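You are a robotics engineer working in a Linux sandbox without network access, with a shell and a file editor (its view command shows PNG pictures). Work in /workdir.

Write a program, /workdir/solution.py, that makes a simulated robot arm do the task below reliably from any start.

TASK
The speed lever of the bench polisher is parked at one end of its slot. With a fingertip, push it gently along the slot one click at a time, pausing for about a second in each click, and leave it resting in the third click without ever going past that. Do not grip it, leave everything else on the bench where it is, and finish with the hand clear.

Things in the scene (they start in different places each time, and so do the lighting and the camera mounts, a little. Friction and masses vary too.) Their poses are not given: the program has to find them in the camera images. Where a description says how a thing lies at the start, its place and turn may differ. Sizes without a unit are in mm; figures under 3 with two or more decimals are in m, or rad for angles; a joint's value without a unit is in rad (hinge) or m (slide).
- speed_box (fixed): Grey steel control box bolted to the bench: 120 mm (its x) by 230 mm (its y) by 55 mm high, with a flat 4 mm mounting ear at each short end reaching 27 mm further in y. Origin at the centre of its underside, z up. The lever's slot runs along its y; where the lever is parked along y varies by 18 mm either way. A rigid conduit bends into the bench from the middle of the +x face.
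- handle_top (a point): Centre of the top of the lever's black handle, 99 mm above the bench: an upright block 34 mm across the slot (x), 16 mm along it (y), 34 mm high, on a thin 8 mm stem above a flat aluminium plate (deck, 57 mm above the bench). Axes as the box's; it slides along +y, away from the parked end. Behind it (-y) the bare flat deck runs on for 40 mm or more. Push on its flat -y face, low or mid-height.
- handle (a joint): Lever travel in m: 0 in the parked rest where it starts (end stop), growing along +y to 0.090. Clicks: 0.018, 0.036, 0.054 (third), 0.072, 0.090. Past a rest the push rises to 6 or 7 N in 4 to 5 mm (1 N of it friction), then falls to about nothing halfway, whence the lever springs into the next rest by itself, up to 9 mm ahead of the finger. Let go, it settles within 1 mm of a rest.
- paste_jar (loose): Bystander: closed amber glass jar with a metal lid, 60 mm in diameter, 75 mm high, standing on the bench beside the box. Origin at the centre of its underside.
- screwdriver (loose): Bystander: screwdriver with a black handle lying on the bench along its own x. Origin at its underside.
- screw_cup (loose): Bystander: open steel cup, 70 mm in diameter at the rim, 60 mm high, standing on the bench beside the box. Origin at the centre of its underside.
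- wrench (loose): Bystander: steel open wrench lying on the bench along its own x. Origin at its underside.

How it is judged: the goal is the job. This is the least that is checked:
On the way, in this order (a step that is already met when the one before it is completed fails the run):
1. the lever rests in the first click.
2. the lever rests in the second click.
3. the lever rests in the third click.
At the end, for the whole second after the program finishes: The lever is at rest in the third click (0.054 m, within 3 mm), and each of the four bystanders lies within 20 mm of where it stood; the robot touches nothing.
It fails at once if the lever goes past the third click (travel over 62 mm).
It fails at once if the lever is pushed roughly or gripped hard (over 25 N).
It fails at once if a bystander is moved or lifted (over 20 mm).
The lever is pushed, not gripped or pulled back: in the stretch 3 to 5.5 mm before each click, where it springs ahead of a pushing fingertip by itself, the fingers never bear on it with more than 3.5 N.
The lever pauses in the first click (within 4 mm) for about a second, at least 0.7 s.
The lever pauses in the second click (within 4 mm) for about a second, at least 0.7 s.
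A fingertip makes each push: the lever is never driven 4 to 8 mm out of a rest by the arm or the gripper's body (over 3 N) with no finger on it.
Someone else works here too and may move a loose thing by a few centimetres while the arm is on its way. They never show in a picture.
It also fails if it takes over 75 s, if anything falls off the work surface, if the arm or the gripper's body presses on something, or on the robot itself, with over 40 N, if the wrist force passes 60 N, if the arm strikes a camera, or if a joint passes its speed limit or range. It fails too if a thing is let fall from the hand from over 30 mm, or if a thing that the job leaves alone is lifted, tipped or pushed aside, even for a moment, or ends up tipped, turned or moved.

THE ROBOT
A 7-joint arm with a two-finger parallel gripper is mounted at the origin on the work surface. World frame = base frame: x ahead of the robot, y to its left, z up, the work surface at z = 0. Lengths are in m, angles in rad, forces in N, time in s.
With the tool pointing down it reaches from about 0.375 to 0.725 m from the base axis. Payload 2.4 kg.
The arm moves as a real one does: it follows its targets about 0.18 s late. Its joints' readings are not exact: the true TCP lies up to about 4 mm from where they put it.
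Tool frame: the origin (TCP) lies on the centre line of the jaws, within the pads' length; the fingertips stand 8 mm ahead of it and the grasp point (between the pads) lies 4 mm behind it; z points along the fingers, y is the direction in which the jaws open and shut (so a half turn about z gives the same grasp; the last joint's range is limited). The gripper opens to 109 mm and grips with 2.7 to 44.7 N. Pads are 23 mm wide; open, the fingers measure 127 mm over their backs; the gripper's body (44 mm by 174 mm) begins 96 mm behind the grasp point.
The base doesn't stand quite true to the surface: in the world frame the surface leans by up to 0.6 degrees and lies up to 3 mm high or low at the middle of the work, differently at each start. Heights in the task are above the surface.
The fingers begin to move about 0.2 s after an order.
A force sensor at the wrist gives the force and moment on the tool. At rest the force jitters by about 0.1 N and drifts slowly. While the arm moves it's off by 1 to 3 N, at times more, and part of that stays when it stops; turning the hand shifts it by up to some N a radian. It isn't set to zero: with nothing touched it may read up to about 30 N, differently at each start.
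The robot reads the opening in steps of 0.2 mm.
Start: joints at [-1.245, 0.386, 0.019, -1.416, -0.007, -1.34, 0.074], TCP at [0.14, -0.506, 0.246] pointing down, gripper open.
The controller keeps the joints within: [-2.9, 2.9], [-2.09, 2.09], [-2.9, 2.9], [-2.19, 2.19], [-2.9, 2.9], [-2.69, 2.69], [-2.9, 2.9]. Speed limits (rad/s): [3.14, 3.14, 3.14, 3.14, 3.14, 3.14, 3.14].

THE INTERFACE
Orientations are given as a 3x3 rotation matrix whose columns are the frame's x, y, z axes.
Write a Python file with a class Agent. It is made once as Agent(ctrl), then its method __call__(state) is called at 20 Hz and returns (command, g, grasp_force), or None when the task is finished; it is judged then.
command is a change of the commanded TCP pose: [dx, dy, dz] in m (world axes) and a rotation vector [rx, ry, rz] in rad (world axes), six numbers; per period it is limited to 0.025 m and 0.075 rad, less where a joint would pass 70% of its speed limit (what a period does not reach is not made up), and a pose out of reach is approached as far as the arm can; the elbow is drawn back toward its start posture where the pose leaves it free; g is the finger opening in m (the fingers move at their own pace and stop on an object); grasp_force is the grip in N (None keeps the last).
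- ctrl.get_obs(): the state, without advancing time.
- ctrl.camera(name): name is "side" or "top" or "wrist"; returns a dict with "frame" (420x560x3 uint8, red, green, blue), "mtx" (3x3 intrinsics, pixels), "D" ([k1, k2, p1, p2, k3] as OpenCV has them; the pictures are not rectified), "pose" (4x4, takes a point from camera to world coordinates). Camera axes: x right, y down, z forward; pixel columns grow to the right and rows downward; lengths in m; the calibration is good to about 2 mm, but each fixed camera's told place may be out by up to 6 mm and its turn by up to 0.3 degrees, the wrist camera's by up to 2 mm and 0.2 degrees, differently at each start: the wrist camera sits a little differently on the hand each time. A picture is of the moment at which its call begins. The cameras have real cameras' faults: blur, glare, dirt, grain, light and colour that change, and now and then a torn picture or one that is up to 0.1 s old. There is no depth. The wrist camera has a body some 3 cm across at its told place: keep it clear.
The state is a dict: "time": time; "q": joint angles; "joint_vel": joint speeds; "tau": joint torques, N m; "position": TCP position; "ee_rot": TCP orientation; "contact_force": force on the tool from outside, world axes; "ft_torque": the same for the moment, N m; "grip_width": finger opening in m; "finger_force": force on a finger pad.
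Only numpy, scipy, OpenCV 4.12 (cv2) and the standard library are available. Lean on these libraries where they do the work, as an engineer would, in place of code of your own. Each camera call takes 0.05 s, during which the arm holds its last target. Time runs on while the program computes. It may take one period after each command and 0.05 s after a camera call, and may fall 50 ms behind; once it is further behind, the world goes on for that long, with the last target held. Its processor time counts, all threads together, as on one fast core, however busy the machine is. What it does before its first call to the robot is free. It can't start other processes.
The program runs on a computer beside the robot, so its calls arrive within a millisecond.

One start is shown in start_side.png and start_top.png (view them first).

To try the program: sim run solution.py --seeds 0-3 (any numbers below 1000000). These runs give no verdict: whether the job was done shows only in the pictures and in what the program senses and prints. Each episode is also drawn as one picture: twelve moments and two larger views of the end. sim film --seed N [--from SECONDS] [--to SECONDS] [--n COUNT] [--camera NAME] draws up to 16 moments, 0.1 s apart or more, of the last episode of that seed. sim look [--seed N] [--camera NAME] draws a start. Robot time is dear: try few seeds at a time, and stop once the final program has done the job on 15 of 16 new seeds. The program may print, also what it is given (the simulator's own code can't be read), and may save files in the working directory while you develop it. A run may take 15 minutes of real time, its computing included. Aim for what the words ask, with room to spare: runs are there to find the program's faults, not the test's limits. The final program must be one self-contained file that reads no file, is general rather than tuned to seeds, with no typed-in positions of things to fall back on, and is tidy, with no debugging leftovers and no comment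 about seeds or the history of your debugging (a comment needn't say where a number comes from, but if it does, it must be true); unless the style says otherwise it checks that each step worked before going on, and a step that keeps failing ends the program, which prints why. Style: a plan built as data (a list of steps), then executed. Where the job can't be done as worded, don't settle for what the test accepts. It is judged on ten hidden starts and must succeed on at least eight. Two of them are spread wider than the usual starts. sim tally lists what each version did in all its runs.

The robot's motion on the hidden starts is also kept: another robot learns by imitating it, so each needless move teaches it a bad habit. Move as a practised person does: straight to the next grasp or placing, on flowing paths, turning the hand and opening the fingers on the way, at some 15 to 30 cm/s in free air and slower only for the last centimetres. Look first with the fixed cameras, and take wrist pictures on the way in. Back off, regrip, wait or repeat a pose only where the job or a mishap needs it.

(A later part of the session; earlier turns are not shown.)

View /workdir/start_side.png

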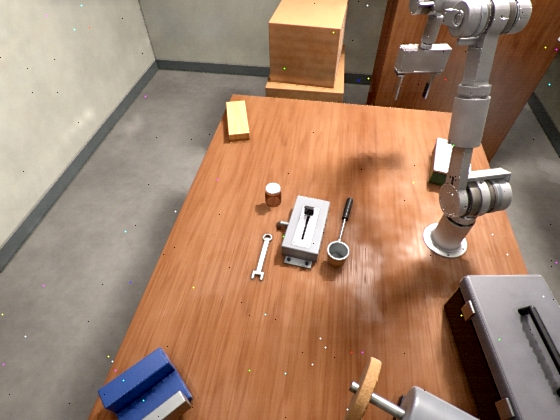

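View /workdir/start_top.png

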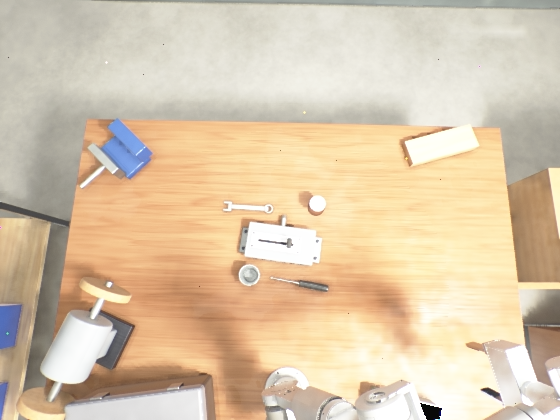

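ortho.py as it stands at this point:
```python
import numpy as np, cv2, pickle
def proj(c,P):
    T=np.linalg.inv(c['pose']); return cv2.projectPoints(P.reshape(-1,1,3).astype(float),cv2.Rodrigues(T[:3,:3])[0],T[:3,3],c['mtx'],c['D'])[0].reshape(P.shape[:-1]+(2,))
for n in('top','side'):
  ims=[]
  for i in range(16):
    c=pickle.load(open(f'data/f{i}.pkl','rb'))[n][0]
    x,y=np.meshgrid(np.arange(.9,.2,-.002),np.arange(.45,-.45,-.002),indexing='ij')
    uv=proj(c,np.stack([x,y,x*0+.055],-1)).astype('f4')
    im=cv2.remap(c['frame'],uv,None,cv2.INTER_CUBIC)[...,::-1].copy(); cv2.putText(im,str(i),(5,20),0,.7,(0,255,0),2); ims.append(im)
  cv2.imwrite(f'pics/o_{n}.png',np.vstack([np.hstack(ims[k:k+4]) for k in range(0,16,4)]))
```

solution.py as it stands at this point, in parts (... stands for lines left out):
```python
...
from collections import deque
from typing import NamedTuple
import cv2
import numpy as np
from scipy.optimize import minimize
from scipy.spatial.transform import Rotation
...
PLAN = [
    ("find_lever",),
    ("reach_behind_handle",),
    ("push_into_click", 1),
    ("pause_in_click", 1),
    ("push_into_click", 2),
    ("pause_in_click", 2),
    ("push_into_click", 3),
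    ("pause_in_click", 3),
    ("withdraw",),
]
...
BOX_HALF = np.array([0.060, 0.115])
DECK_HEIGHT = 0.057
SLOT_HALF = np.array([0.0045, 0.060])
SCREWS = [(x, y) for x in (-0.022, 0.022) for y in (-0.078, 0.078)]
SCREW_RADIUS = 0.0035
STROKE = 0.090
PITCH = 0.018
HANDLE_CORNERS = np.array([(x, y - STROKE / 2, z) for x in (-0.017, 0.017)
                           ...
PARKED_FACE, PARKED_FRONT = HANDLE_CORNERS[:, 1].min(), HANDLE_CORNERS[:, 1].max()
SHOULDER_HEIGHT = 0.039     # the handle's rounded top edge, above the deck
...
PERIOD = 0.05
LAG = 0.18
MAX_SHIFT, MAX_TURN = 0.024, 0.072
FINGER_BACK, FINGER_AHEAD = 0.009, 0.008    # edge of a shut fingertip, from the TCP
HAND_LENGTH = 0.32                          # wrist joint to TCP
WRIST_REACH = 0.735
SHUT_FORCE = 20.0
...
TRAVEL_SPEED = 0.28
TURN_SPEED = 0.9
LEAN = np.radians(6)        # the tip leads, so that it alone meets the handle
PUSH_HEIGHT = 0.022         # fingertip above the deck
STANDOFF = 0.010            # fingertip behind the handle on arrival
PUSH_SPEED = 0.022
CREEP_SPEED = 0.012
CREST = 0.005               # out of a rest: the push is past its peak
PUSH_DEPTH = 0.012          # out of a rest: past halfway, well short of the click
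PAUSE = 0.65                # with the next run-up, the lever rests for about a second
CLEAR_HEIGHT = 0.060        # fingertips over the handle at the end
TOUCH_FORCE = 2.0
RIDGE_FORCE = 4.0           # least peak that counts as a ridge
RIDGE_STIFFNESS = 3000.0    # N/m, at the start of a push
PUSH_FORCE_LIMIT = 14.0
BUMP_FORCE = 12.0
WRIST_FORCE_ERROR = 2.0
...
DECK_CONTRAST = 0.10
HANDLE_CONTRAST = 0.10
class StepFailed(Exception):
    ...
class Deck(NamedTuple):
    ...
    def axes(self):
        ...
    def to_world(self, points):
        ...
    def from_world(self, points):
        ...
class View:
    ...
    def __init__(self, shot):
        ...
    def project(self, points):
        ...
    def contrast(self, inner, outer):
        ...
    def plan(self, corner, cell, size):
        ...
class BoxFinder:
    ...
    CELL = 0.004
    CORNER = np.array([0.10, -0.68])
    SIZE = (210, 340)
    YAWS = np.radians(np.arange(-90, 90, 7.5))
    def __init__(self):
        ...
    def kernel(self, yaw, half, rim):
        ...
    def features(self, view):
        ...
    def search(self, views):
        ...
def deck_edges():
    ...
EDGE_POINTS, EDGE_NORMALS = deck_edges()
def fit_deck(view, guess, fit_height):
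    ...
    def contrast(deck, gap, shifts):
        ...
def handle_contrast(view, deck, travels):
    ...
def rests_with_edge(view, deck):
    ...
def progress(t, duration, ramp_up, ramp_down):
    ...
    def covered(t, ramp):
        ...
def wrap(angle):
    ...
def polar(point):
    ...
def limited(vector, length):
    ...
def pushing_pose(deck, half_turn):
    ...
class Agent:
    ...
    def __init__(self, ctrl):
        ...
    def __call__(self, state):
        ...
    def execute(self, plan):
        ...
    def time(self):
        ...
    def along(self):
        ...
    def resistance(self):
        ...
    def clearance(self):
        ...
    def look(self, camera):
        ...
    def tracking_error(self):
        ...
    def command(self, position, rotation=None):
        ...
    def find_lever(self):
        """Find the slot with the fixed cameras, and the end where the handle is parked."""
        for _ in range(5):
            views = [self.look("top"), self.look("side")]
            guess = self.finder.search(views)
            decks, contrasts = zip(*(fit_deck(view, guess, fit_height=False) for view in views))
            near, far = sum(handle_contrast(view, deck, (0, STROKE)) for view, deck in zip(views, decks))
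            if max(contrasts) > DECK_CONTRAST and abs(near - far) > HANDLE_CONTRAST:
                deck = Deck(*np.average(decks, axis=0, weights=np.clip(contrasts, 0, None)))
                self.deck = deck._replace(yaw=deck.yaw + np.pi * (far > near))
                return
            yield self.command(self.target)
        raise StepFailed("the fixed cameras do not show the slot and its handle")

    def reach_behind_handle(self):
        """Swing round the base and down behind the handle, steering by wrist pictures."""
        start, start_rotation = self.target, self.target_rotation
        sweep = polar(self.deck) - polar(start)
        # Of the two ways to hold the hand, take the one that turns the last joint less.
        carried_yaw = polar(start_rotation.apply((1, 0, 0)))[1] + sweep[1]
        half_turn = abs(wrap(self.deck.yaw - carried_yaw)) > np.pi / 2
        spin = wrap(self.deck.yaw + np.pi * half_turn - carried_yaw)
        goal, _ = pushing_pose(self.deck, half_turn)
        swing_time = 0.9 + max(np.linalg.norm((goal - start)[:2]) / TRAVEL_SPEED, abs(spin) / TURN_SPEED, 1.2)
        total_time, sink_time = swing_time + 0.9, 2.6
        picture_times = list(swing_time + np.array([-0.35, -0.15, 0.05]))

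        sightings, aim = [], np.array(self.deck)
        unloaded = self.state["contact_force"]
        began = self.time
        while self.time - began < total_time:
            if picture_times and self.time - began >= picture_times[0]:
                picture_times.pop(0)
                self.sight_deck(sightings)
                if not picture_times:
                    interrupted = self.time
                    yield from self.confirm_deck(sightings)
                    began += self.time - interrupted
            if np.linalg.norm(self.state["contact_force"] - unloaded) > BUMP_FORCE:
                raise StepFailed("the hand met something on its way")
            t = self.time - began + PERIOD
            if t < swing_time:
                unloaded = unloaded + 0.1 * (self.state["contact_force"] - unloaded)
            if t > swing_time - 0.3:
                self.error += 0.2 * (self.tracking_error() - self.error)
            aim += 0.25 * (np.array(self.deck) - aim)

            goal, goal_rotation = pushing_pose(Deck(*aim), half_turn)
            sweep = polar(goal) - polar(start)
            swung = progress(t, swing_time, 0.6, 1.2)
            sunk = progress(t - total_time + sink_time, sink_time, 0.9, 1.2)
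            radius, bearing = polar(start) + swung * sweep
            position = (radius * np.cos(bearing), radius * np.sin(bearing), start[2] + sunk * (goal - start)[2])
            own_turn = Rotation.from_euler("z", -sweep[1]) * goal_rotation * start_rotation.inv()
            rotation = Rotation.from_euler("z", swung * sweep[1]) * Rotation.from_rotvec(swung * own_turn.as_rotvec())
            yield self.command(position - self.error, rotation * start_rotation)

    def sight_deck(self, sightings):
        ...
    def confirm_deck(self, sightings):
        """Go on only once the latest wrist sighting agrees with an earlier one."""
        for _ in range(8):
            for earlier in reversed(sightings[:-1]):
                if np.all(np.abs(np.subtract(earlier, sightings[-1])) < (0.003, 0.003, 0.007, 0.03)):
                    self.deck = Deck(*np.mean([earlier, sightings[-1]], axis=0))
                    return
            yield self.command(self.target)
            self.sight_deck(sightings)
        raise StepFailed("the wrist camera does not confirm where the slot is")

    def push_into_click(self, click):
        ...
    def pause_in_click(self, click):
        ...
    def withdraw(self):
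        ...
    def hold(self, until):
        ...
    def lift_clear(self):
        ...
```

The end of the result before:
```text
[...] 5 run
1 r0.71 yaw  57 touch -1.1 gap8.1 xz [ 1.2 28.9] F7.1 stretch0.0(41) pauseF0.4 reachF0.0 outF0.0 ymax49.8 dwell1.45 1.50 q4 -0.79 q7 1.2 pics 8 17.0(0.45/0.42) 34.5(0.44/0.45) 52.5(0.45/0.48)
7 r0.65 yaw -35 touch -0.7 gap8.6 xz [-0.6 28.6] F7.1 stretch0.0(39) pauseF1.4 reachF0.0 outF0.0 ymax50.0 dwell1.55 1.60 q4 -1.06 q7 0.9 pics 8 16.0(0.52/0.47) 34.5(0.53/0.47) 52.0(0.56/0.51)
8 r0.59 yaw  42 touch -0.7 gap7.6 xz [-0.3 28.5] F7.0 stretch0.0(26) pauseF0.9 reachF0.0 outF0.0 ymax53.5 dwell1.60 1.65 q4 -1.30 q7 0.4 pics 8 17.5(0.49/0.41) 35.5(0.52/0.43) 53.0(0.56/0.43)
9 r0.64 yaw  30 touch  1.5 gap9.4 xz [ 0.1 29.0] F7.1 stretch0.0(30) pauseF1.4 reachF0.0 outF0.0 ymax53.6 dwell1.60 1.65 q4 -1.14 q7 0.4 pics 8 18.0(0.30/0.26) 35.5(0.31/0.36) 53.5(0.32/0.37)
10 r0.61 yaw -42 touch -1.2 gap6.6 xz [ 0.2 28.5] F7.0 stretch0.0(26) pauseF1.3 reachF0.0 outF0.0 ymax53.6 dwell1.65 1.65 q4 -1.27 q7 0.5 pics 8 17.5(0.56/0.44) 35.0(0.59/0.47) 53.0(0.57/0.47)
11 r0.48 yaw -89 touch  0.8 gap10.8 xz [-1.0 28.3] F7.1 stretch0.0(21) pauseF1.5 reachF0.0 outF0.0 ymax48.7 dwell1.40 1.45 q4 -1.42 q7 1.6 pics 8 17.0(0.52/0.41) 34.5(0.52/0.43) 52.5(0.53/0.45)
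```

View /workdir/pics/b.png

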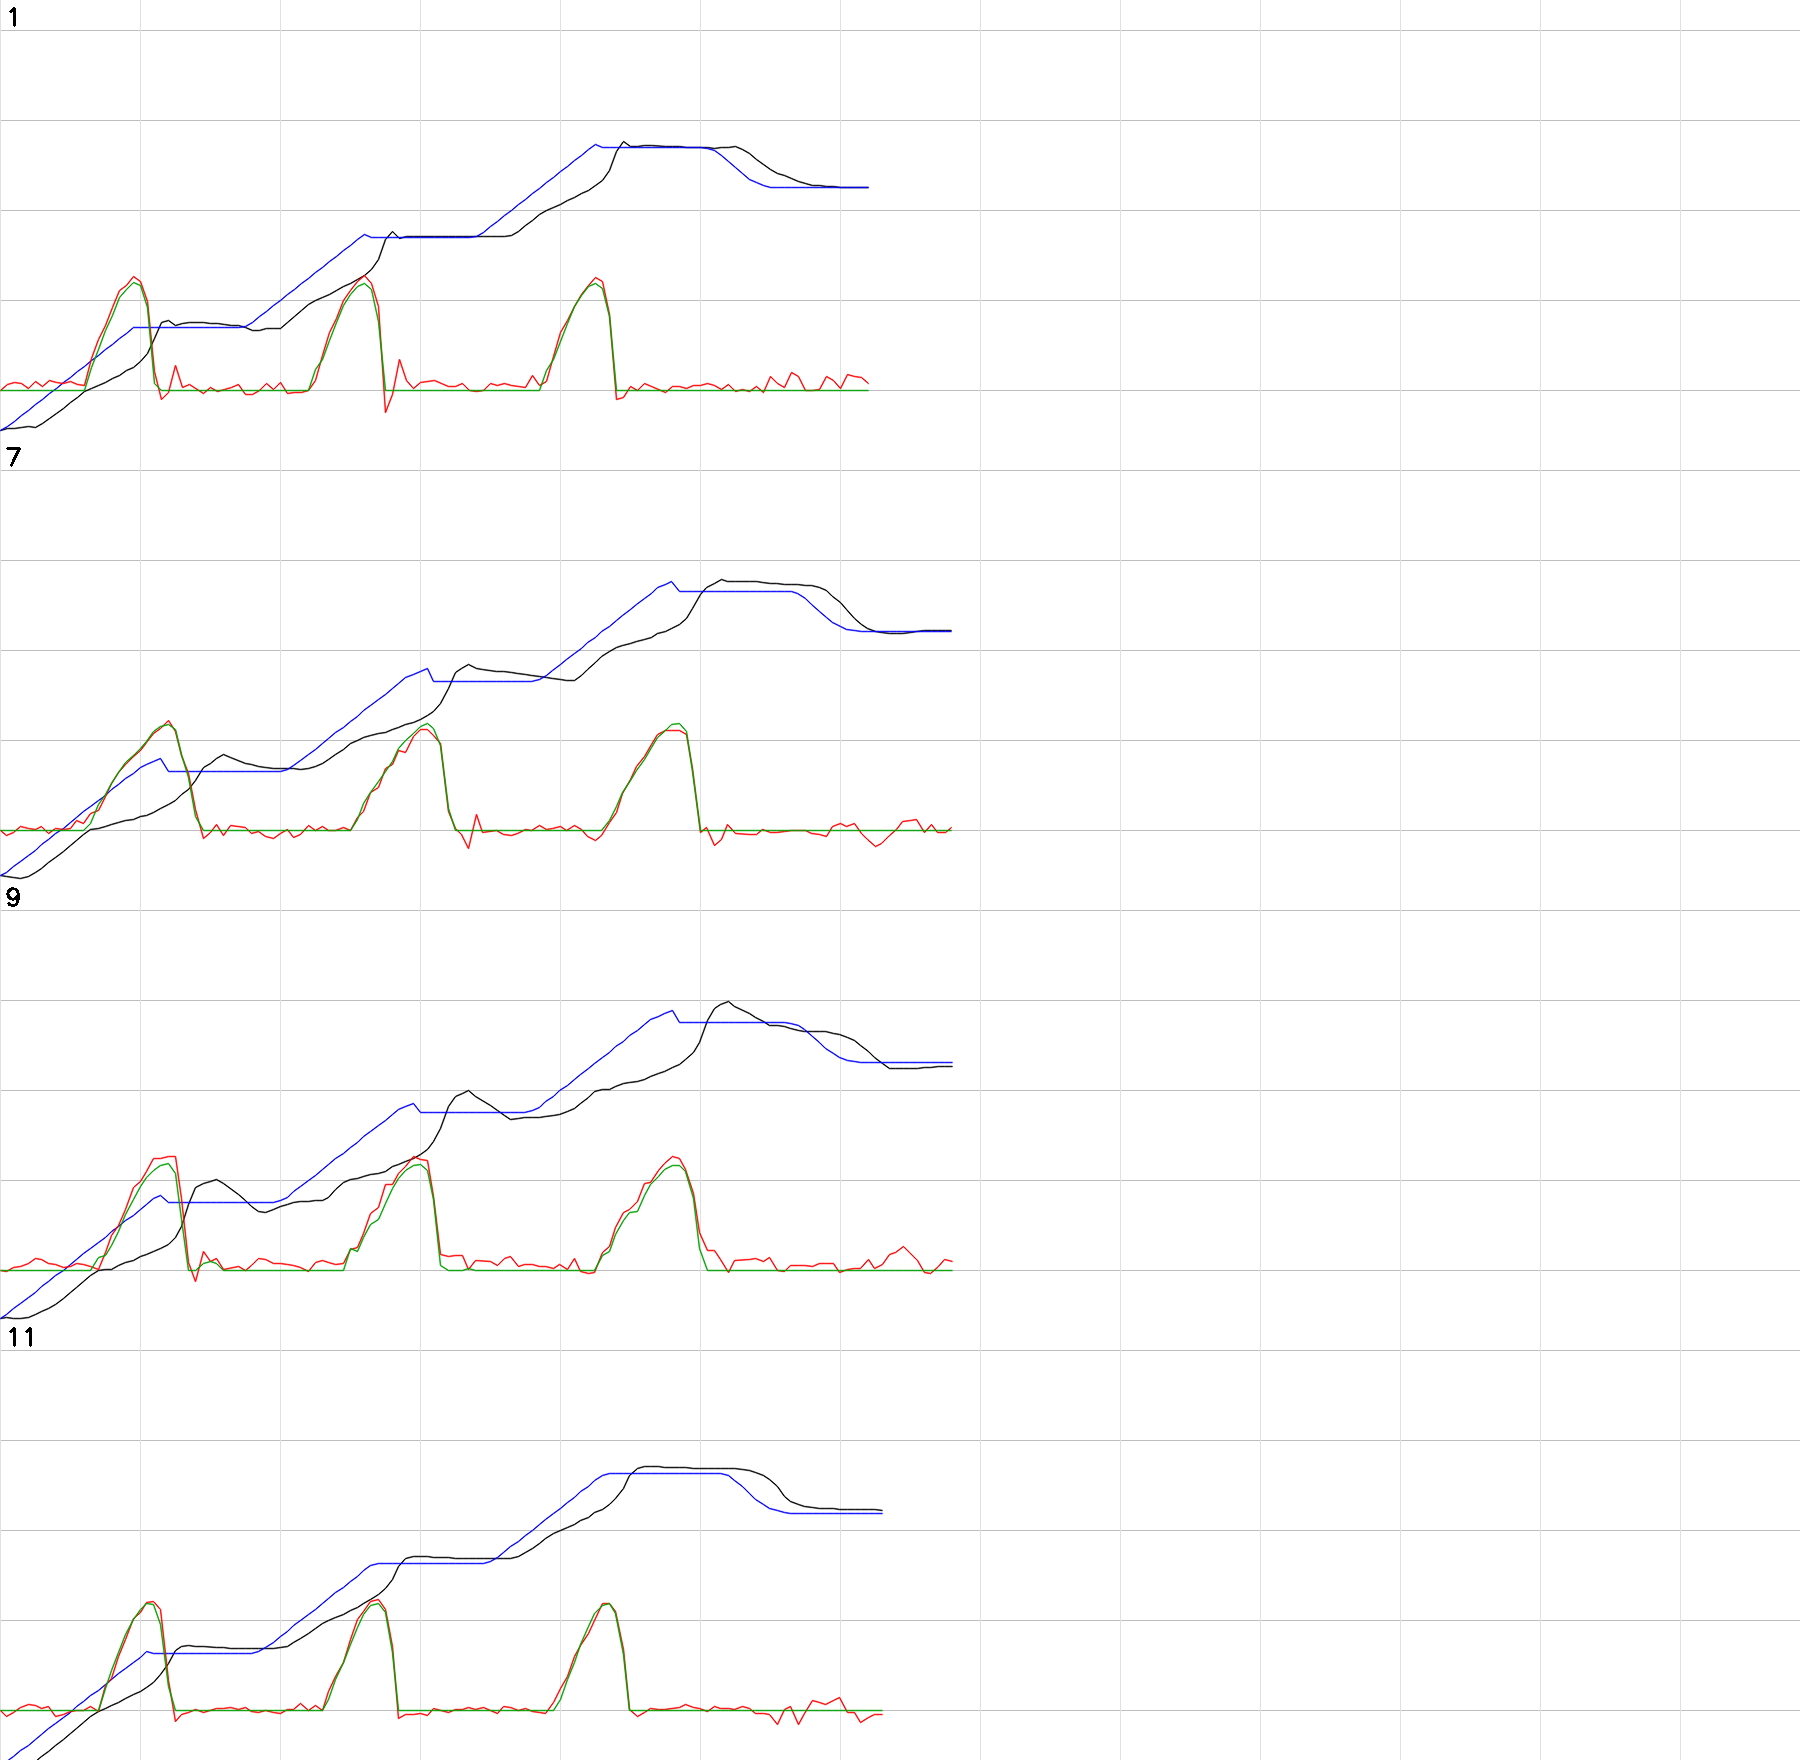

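```bash
cd /workdir; cat > t2.py <<'E'
from solution import *
import pickle
F=BoxFinder(); bad=0
for i in range(16):
    d=pickle.load(open(f'data/f{i}.pkl','rb')); vs=[View(d[n][0]) for n in('top','side')]; g=F.search(vs)
    e=[round(np.hypot(*np.subtract(F.search([v]),g)[:2])*1e3) for v in vs]
    off=max(fit_deck(v,g._replace(x=g.x+dx,y=g.y+dy),False)[1] for v in vs for dx,dy in((-.25,0),(0,-.25)))
    print(i,'single-camera offset mm',e,'contrast off the deck %.2f'%off)
E
python3 t2.py
sed 's|carried_yaw)) > np.pi / 2|carried_yaw)) > 1.0|' dbg.py > exp.py; sim run exp.py --seeds 12 | tee last.txt; awk '/^seed [0-9]+:/{s=$2+0} /KEY/{system("mv data/r"$2".pkl data/run"s".pkl")}' last.txt; python3 summ.py 12; sed -n 1,85p solution.py; python3 -m pyflakes solution.py
```

```bash
cd /workdir; python3 - <<'E'
import pickle,numpy as np
for s in (7,10):
    L=pickle.load(open(f'data/run{s}.pkl','rb'))['log']; t=np.array([l[0]['time'] for l in L]); P=np.array([l[0]['position'] for l in L])
    v=np.linalg.norm(np.diff(P,axis=0),axis=1)/np.diff(t); print(s,np.round(v[t[1:]<5.6]*100).astype(int))
E
```

```text
0 single-camera offset mm [8, 8] contrast off the deck 0.01
1 single-camera offset mm [4, 6] contrast off the deck 0.02
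2 single-camera offset mm [4, 4] contrast off the deck 0.02
3 single-camera offset mm [4, 0] contrast off the deck 0.02
4 single-camera offset mm [6, 0] contrast off the deck 0.02
5 single-camera offset mm [6, 0] contrast off the deck 0.03
6 single-camera offset mm [4, 4] contrast off the deck 0.05
7 single-camera offset mm [6, 0] contrast off the deck 0.05
8 single-camera offset mm [4, 4] contrast off the deck 0.05
9 single-camera offset mm [0, 6] contrast off the deck 0.05
10 single-camera offset mm [8, 9] contrast off the deck 0.01
11 single-camera offset mm [4, 8] contrast off the deck 0.01
12 single-camera offset mm [0, 0] contrast off the deck 0.04
13 single-camera offset mm [9, 6] contrast off the deck 0.04
14 single-camera offset mm [6, 0] contrast off the deck 0.03
15 single-camera offset mm [4, 4] contrast off the deck 0.04
seed 12: ran (11.98 s, 0.13 s of it while the program computed)
  peaks (forces smoothed over 0.04 s; joint_speed as a share of its limit): {'wrist_N': 10.11, 'joint_speed': 0.22}
  printed:
    fixed [  626.6   134.2    57.  -1059.3]
      t 3.33 1 [[  620.6   136.3    60.  -1042.9]]
      t 3.53 2 [[  621.1   135.4    59.6 -1044.6]]
      t 3.73 3 [[  621.9   134.2    60.2 -1050. ]]
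    Done: the lever rests in the third click and the hand is clear.
    KEY 72969
seed 12 drawn, picture: /workdir/pics/film_28_12.png
1 run
12 r0.57 yaw -60 touch -1.2 gap8.0 xz [-0.9 28.8] F7.1 stretch0.0(46) pauseF1.4 reachF0.0 outF0.0 ymax49.3 dwell1.45 1.40 q4 -1.39 q7 1.8 pics 8 17.0(0.73/0.50) 34.5(0.72/0.51) 52.5(0.75/0.54)
"""Push the polisher's speed lever into its third click with a fingertip.

The fixed cameras find the slot, the wrist camera refines it on the way in, and
the back of one shut finger pushes the handle just over each ridge, from where
it springs into the click by itself. Each click is checked by feel and by sight.

The deck frame has the box's axes and its origin in the middle of the slot.
Units are m, rad, N and s.
"""
from collections import deque
from typing import NamedTuple

import cv2
import numpy as np
from scipy.optimize import minimize
from scipy.spatial.transform import Rotation

cv2.setNumThreads(1)

PLAN = [
    ("find_lever",),
    ("reach_behind_handle",),
    ("push_into_click", 1),
    ("pause_in_click", 1),
    ("push_into_click", 2),
    ("pause_in_click", 2),
    ("push_into_click", 3),
    ("pause_in_click", 3),
    ("withdraw",),
]

# The speed box. Slot and screws were measured in wrist pictures.
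BOX_HALF = np.array([0.060, 0.115])
DECK_HEIGHT = 0.057
SLOT_HALF = np.array([0.0045, 0.060])
SCREWS = [(x, y) for x in (-0.022, 0.022) for y in (-0.078, 0.078)]
SCREW_RADIUS = 0.0035
STROKE = 0.090
PITCH = 0.018
HANDLE_CORNERS = np.array([(x, y - STROKE / 2, z) for x in (-0.017, 0.017)
                           for y in (-0.008, 0.008) for z in (0.008, 0.042)])
PARKED_FACE, PARKED_FRONT = HANDLE_CORNERS[:, 1].min(), HANDLE_CORNERS[:, 1].max()
SHOULDER_HEIGHT = 0.039     # the handle's rounded top edge, above the deck

# The robot.
PERIOD = 0.05
LAG = 0.18
MAX_SHIFT, MAX_TURN = 0.024, 0.072
FINGER_BACK, FINGER_AHEAD = 0.009, 0.008    # edge of a shut fingertip, from the TCP
HAND_LENGTH = 0.32                          # wrist joint to TCP
WRIST_REACH = 0.735
SHUT_FORCE = 20.0

# The motion.
TRAVEL_SPEED = 0.28
TURN_SPEED = 0.9
LEAN = np.radians(6)        # the tip leads, so that it alone meets the handle
PUSH_HEIGHT = 0.022         # fingertip above the deck
STANDOFF = 0.010            # fingertip behind the handle on arrival
PUSH_SPEED = 0.022
CREEP_SPEED = 0.012
CREST = 0.005               # out of a rest: the push is past its peak
PUSH_DEPTH = 0.012          # out of a rest: past halfway, well short of the click
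PAUSE = 0.65                # with the next run-up, the lever rests for about a second
CLEAR_HEIGHT = 0.060        # fingertips over the handle at the end

TOUCH_FORCE = 2.0
RIDGE_FORCE = 4.0           # least peak that counts as a ridge
RIDGE_STIFFNESS = 3000.0    # N/m, at the start of a push
PUSH_FORCE_LIMIT = 14.0
BUMP_FORCE = 12.0
WRIST_FORCE_ERROR = 2.0

# Least edge contrasts at which a picture is believed.
DECK_CONTRAST = 0.10
HANDLE_CONTRAST = 0.10


class StepFailed(Exception):
    """A step of the plan could not be done; the message says why."""


class Deck(NamedTuple):
    """Pose of the deck frame in the world."""
    x: float
```

```text
7 [ 0  0  0  1  8 23 25 26 26 26 27 27 28 28 29 29 29 29 29 29 29 29 29 29
 30 30 30 30 30 30 30 30 31 31 31 31 31 31 31 31 32 32 32 32 32 32 32 33
 33 33 33 33 33 32 31 30 29 28 27 25 23 21 19 16 14 11 13 14 10 11 10  8
  8  8  7  6  5  4  4  3  2  2  1  1  1  1  1  0  1  1  2  2  2  2  2  2
  2  2  2  1  1  1]
10 [ 0  0  0  4  8 11 14 17 20 23 25 26 27 27 28 28 28 28 28 28 29 29 29 29
 29 29 29 29 30 30 30 30 30 30 30 30 30 30 29 28 24 23 22 20 18 17 14 10
 13 14 11 12 11  9  9  9  8  7  6  5  4  3  3  2  1  1  1  1  0  0  0  1
  1  1  2  2  2  2  2  3  2  1  0  1  0  1  2  1  1  1  1  1  2  2  3  5
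  8  6  1  1  2  2  1]
```

```bash
cd /workdir; python3 - <<'E'
t=open('tail.py').read()
t=t.replace('''zip(views, decks))
''','''zip(views, decks))
            yield self.command(self.target)     # brings the clock up to date after the search
''').replace('''                return
            yield self.command(self.target)
        raise StepFailed("the fixed''','''                return
        raise StepFailed("the fixed''')
open('tail.py','w').write(t)
E
sed -i 's/TRAVEL_SPEED = 0.28/TRAVEL_SPEED = 0.26/; s/^TOUCH_FORCE = 2.0/# Forces.\nTOUCH_FORCE = 2.0/' head.py; cat head.py tail.py > solution.py; sim run solution.py --seeds 100-107
```

```text
seed 100: ran (12.79 s, 0.14 s of it while the program computed)
  peaks (forces smoothed over 0.04 s; joint_speed as a share of its limit): {'wrist_N': 9.54, 'joint_speed': 0.14}
  printed:
    Done: the lever rests in the third click and the hand is clear.
seed 101: ran (12.8 s, 0.1 s of it while the program computed)
  peaks (forces smoothed over 0.04 s; joint_speed as a share of its limit): {'wrist_N': 9.58, 'joint_speed': 0.14}
  printed:
    Done: the lever rests in the third click and the hand is clear.
seed 102: ran (12.22 s, 0.12 s of it while the program computed)
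  peaks (forces smoothed over 0.04 s; joint_speed as a share of its limit): {'wrist_N': 7.61, 'joint_speed': 0.18}
  printed:
    Done: the lever rests in the third click and the hand is clear.
seed 103: ran (11.99 s, 0.19 s of it while the program computed)
  peaks (forces smoothed over 0.04 s; joint_speed as a share of its limit): {'wrist_N': 8.9, 'joint_speed': 0.14}
  printed:
    Done: the lever rests in the third click and the hand is clear.
seed 104: ran (12.68 s, 0.13 s of it while the program computed)
  peaks (forces smoothed over 0.04 s; joint_speed as a share of its limit): {'wrist_N': 9.74, 'joint_speed': 0.15}
  printed:
    Done: the lever rests in the third click and the hand is clear.
seed 105: ran (13.19 s, 0.14 s of it while the program computed)
  peaks (forces smoothed over 0.04 s; joint_speed as a share of its limit): {'wrist_N': 7.01, 'joint_speed': 0.23}
  printed:
    Done: the lever rests in the third click and the hand is clear.
seed 106: ran (12.52 s, 0.17 s of it while the program computed)
  peaks (forces smoothed over 0.04 s; joint_speed as a share of its limit): {'wrist_N': 7.02, 'joint_speed': 0.18}
  printed:
    Done: the lever rests in the third click and the hand is clear.
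seed 107: ran (12.07 s, 0.17 s of it while the program computed)
  peaks (forces smoothed over 0.04 s; joint_speed as a share of its limit): {'wrist_N': 10.23, 'joint_speed': 0.12}
  printed:
    Done: the lever rests in the third click and the hand is clear.
seed 100 drawn, picture: /workdir/pics/film_36_100.png
seed 101 drawn, picture: /workdir/pics/film_36_101.png
seed 102 drawn, picture: /workdir/pics/film_36_102.png
seed 103 drawn, picture: /workdir/pics/film_36_103.png
seed 104 drawn, picture: /workdir/pics/film_36_104.png
seed 105 drawn, picture: /workdir/pics/film_36_105.png
seed 106 drawn, picture: /workdir/pics/film_36_106.png
seed 107 drawn, picture: /workdir/pics/film_36_107.png
8 run
```

```bash
cd /workdir; sim tally; ls pics | grep -E '_1[01][0-9]\.png'; ls pics/film_*_115.png >/dev/null 2>&1 || sim run solution.py --seeds 108-115 | grep -v drawn
python3 - <<'E'
import cv2,glob,numpy as np
for name,r in(('a',range(100,108)),('b',range(108,116))):
    ims=[]
    for s in r:
        im=cv2.resize(cv2.imread(glob.glob(f'pics/film_*_{s}.png')[-1])[675:],None,fx=.8,fy=.8,interpolation=cv2.INTER_AREA); cv2.putText(im,str(s),(5,45),0,.8,(0,255,0),2); ims.append(im)
    cv2.imwrite(f'pics/{name}.png',np.vstack([np.hstack(ims[k:k+2]) for k in range(0,8,2)]))
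E
```

View /workdir/pics/a.png

View /workdir/pics/b.png

```text
version 1, grab.py: 16 runs, on seeds 0-15; peak wrist force 0 N, highest fall 0 mm, largest shift of a thing to be left alone 0 mm
version 2, hover.py: 1 runs, on seeds 3; peak wrist force 1 N, highest fall 0 mm, largest shift of a thing to be left alone 0 mm
version 3, dbg.py: 1 runs, on seeds 3; peak wrist force 0 N, highest fall 0 mm, largest shift of a thing to be left alone 0 mm
version 4, dbg.py: 1 runs, on seeds 3; peak wrist force 7 N, highest fall 0 mm, largest shift of a thing to be left alone 0 mm
version 5, exp.py: 2 runs, on seeds 0,6; peak wrist force 10 N, highest fall 0 mm, largest shift of a thing to be left alone 0 mm
version 6, dbg.py: 6 runs, on seeds 1,7-11; peak wrist force 10 N, highest fall 0 mm, largest shift of a thing to be left alone 0 mm
version 7, exp.py: 1 runs, on seeds 12; peak wrist force 10 N, highest fall 0 mm, largest shift of a thing to be left alone 0 mm
version 8, solution.py as it stands: 8 runs, on seeds 100-107; peak wrist force 10 N, highest fall 0 mm, largest shift of a thing to be left alone 0 mm
film_36_100.png
film_36_101.png
film_36_102.png
film_36_103.png
film_36_104.png
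film_36_105.png
film_36_106.png
film_36_107.png
seed 108: ran (13.05 s, 0.15 s of it while the program computed)
  peaks (forces smoothed over 0.04 s; joint_speed as a share of its limit): {'wrist_N': 8.03, 'joint_speed': 0.15}
  printed:
    Done: the lever rests in the third click and the hand is clear.
seed 109: ran (13.57 s, 0.17 s of it while the program computed)
  peaks (forces smoothed over 0.04 s; joint_speed as a share of its limit): {'wrist_N': 7.69, 'joint_speed': 0.14}
  printed:
    Done: the lever rests in the third click and the hand is clear.
seed 110: ran (13.49 s, 0.14 s of it while the program computed)
  peaks (forces smoothed over 0.04 s; joint_speed as a share of its limit): {'wrist_N': 8.63, 'joint_speed': 0.14}
  printed:
    Done: the lever rests in the third click and the hand is clear.
seed 111: ran (12.03 s, 0.13 s of it while the program computed)
  peaks (forces smoothed over 0.04 s; joint_speed as a share of its limit): {'wrist_N': 9.51, 'joint_speed': 0.12}
  printed:
    Done: the lever rests in the third click and the hand is clear.
seed 112: ran (12.35 s, 0.1 s of it while the program computed)
  peaks (forces smoothed over 0.04 s; joint_speed as a share of its limit): {'wrist_N': 10.34, 'joint_speed': 0.17}
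  printed:
    Done: the lever rests in the third click and the hand is clear.
seed 113: ran (12.41 s, 0.21 s of it while the program computed)
  peaks (forces smoothed over 0.04 s; joint_speed as a share of its limit): {'wrist_N': 9.32, 'joint_speed': 0.13}
  printed:
    Done: the lever rests in the third click and the hand is clear.
seed 114: ran (11.55 s, 0.2 s of it while the program computed)
  peaks (forces smoothed over 0.04 s; joint_speed as a share of its limit): {'wrist_N': 9.8, 'joint_speed': 0.19}
  printed:
    Done: the lever rests in the third click and the hand is clear.
seed 115: ran (12.7 s, 0.15 s of it while the program computed)
  peaks (forces smoothed over 0.04 s; joint_speed as a share of its limit): {'wrist_N': 9.3, 'joint_speed': 0.14}
  printed:
    Done: the lever rests in the third click and the hand is clear.
8 run
```

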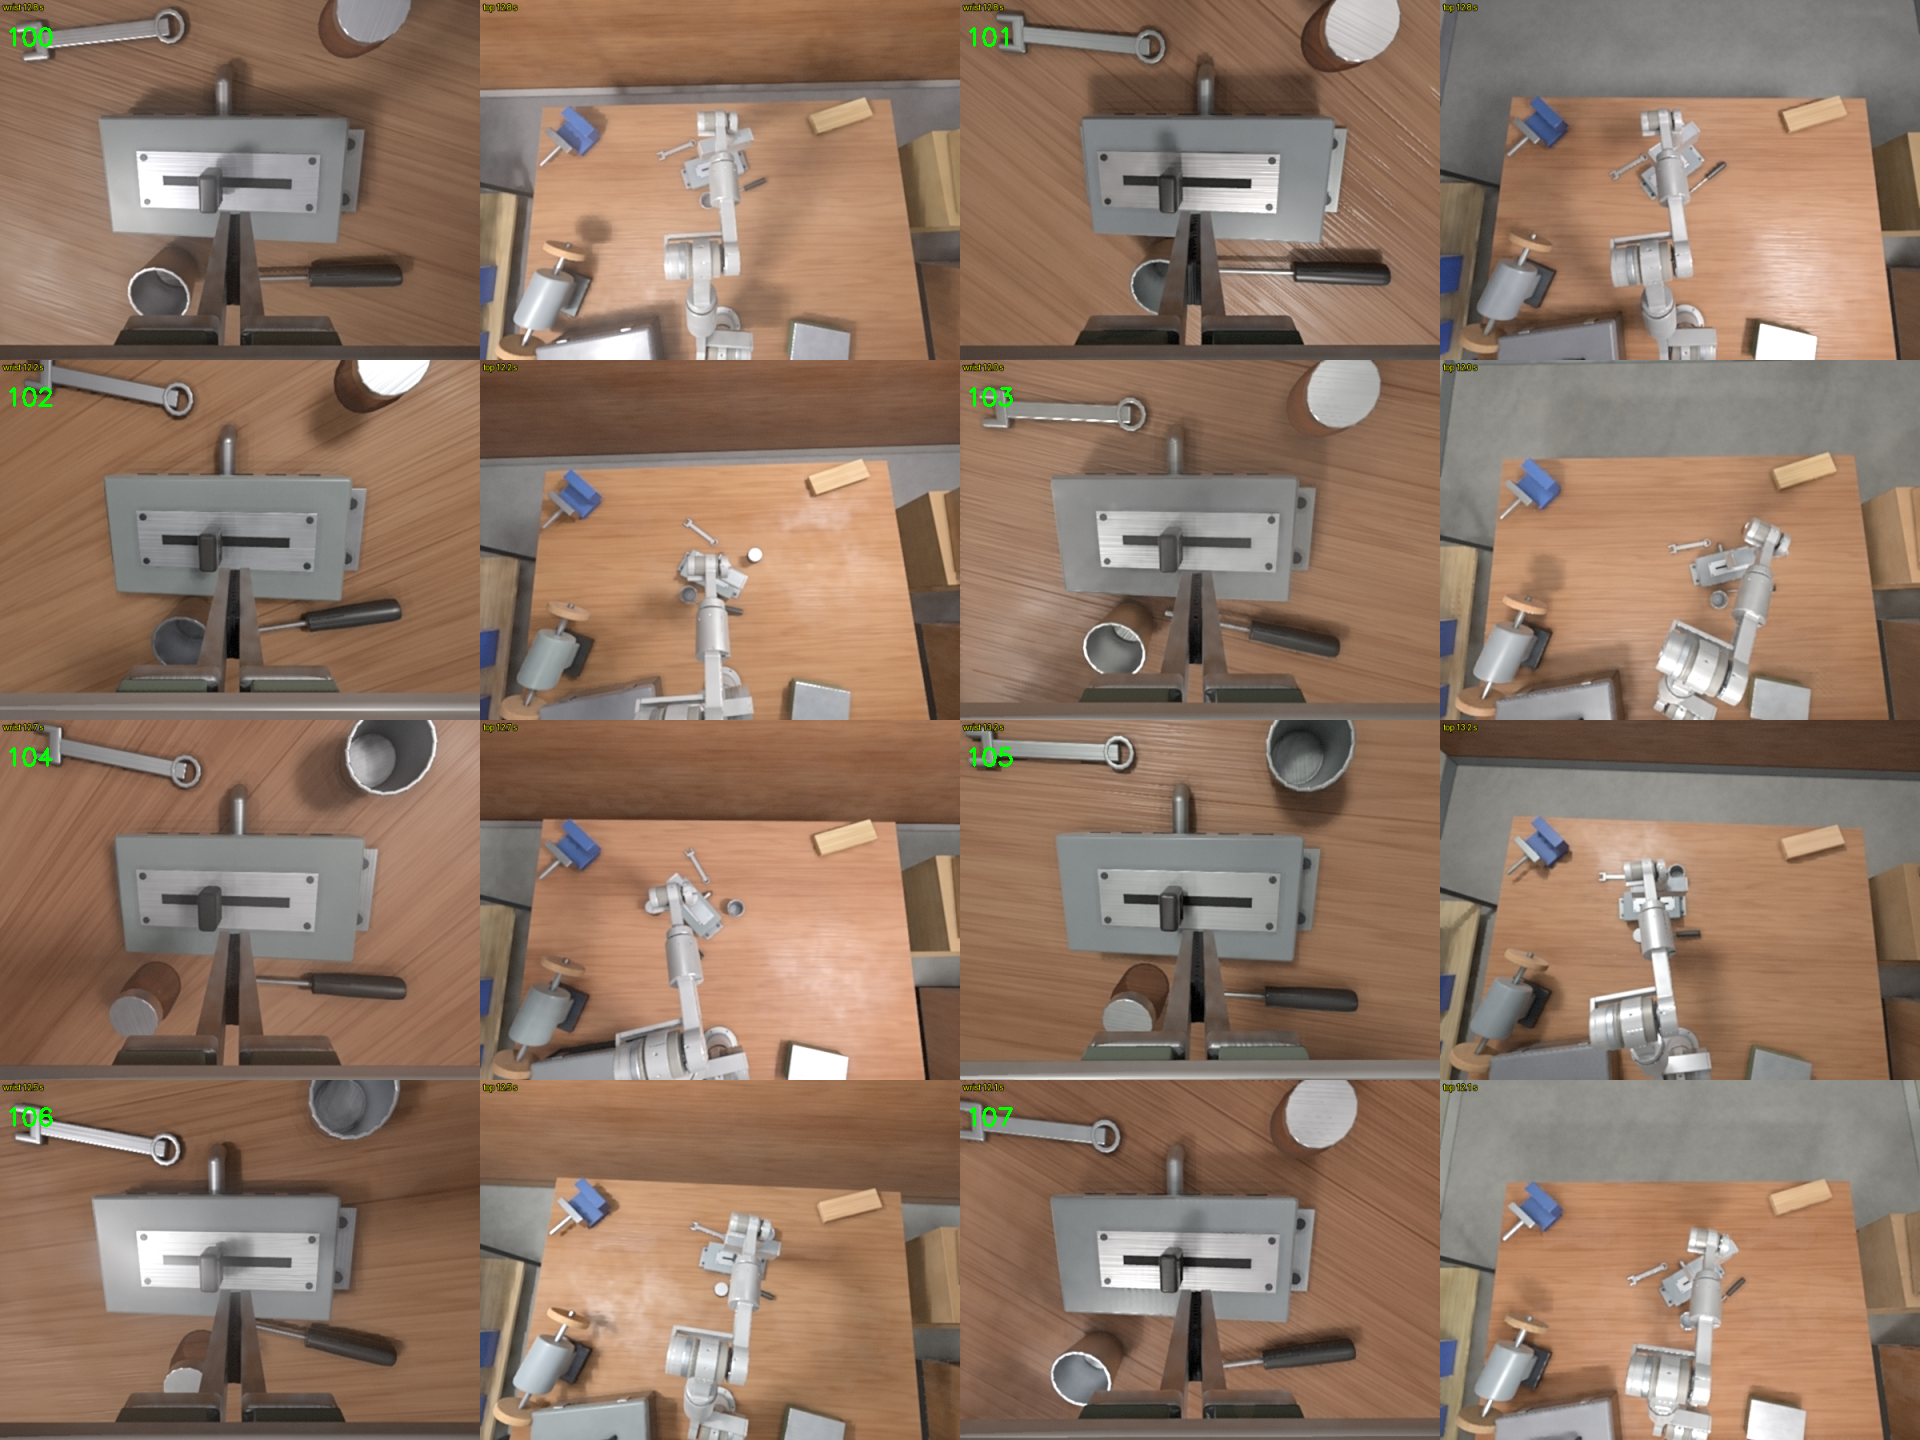

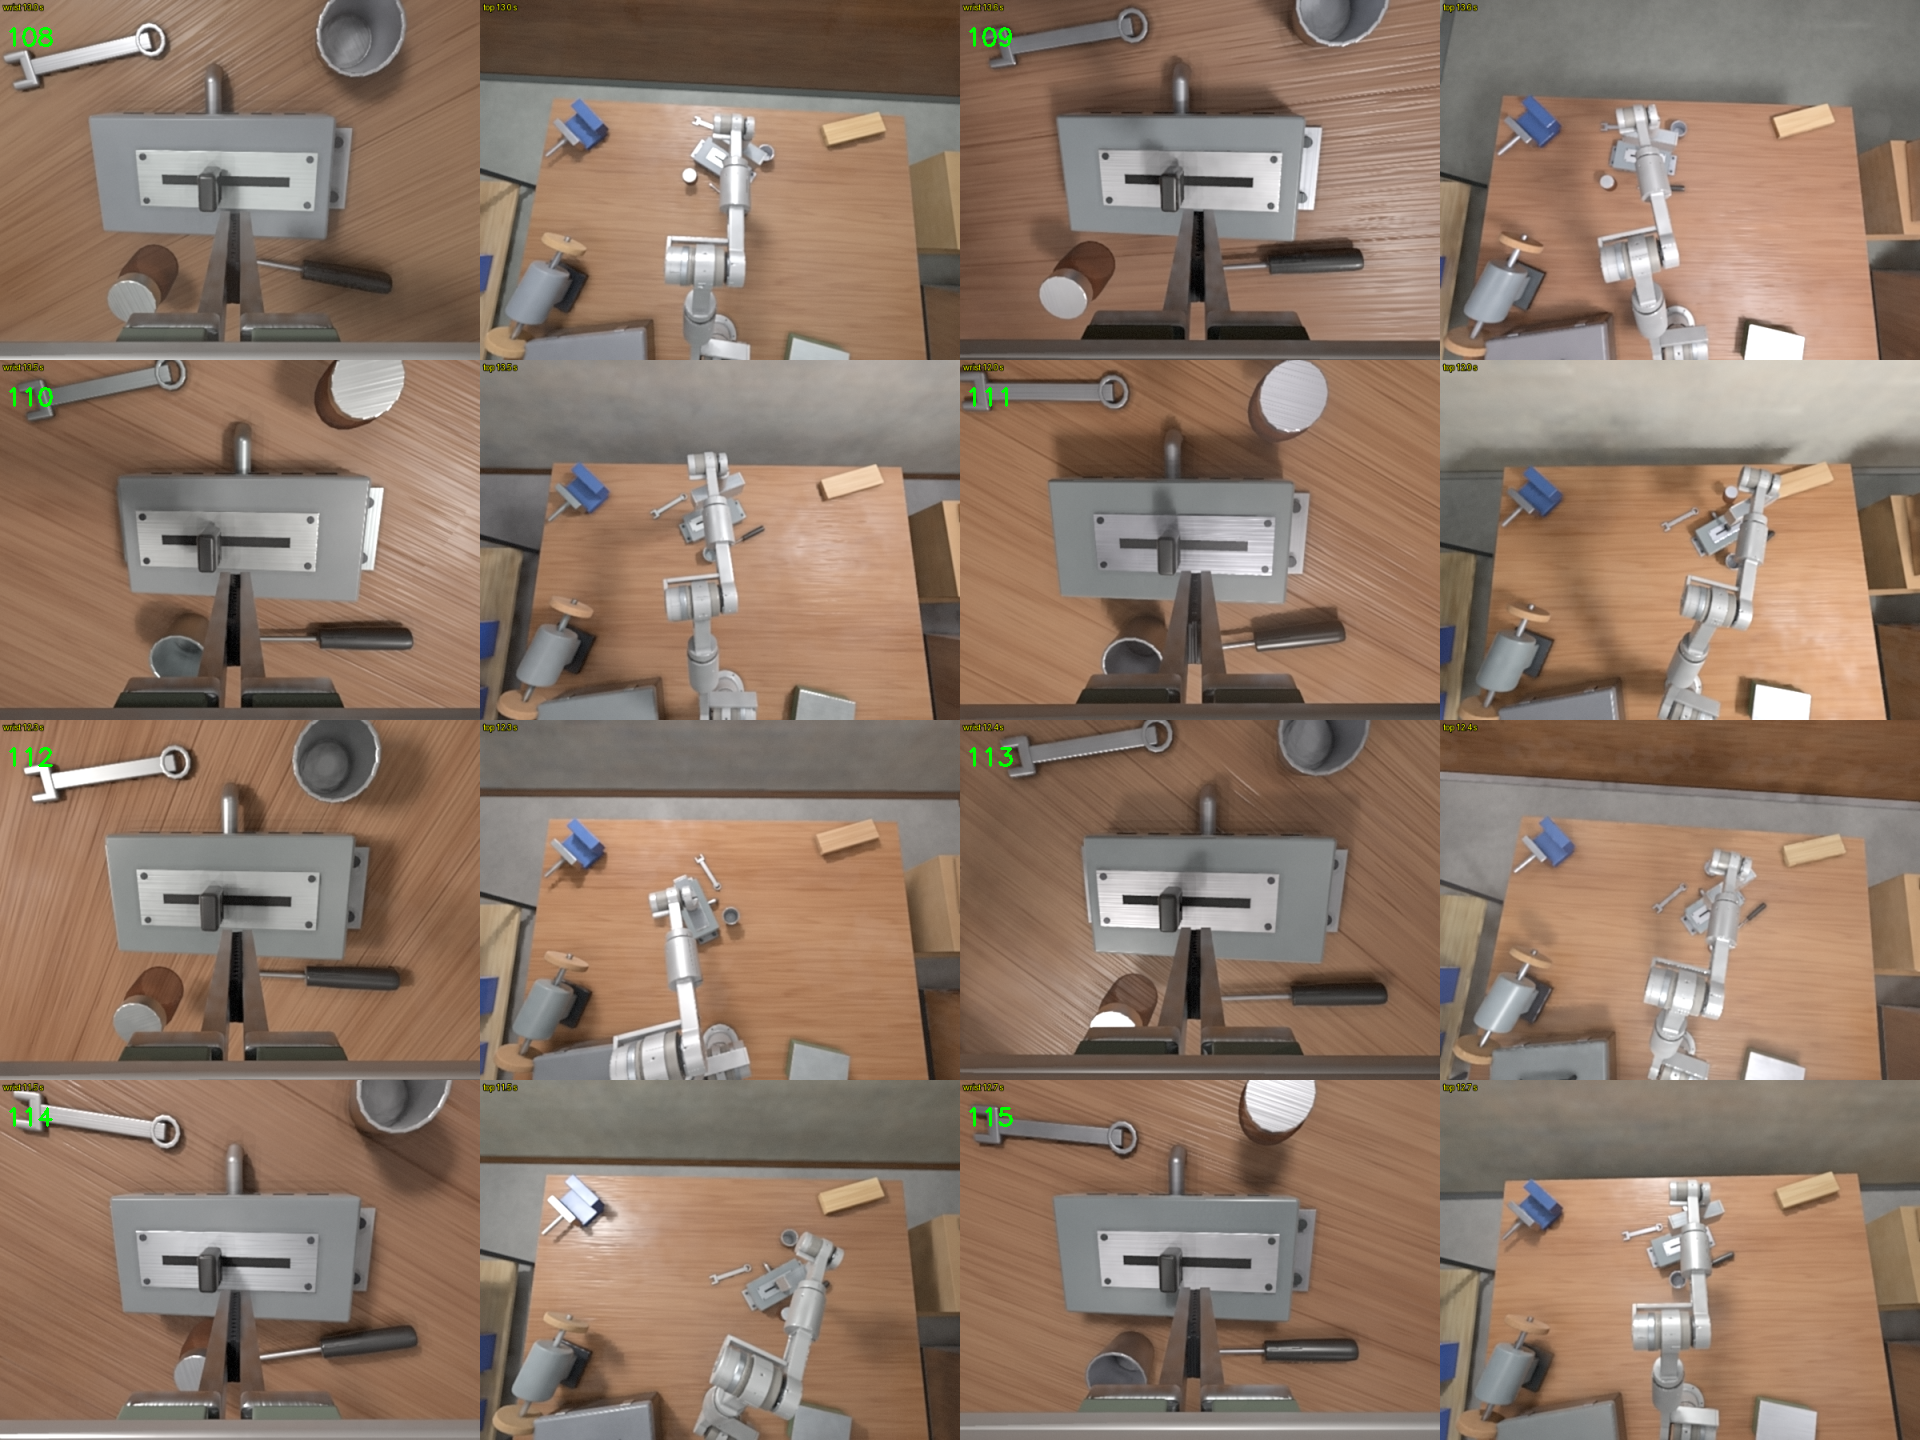

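```bash
cd /workdir; sim tally | tail -1; grep -nE 'pickle|open\(|seed|print\(' solution.py; for c in $(grep -oE '^[A-Z_]+ ' solution.py); do [ $(grep -cw $c solution.py) -lt 2 ] && echo unused $c; done; mkdir -p dev; for f in *.py *.sh last.txt; do [ $f = solution.py ] || mv $f dev/; done; python3 -c "import solution"; ls
```

```text
version 8, solution.py as it stands: 16 runs, on seeds 100-115; peak wrist force 10 N, highest fall 0 mm, largest shift of a thing to be left alone 0 mm
303:                print(f"Stopped at {name}: {reason}")
307:        print("Done: the lever rests in the third click and the hand is clear.")
478:            print(f"Click {click} was felt, but the pictures are too unclear to confirm it.")
data
dev
pics
solution.py
start_side.png
start_top.png
```

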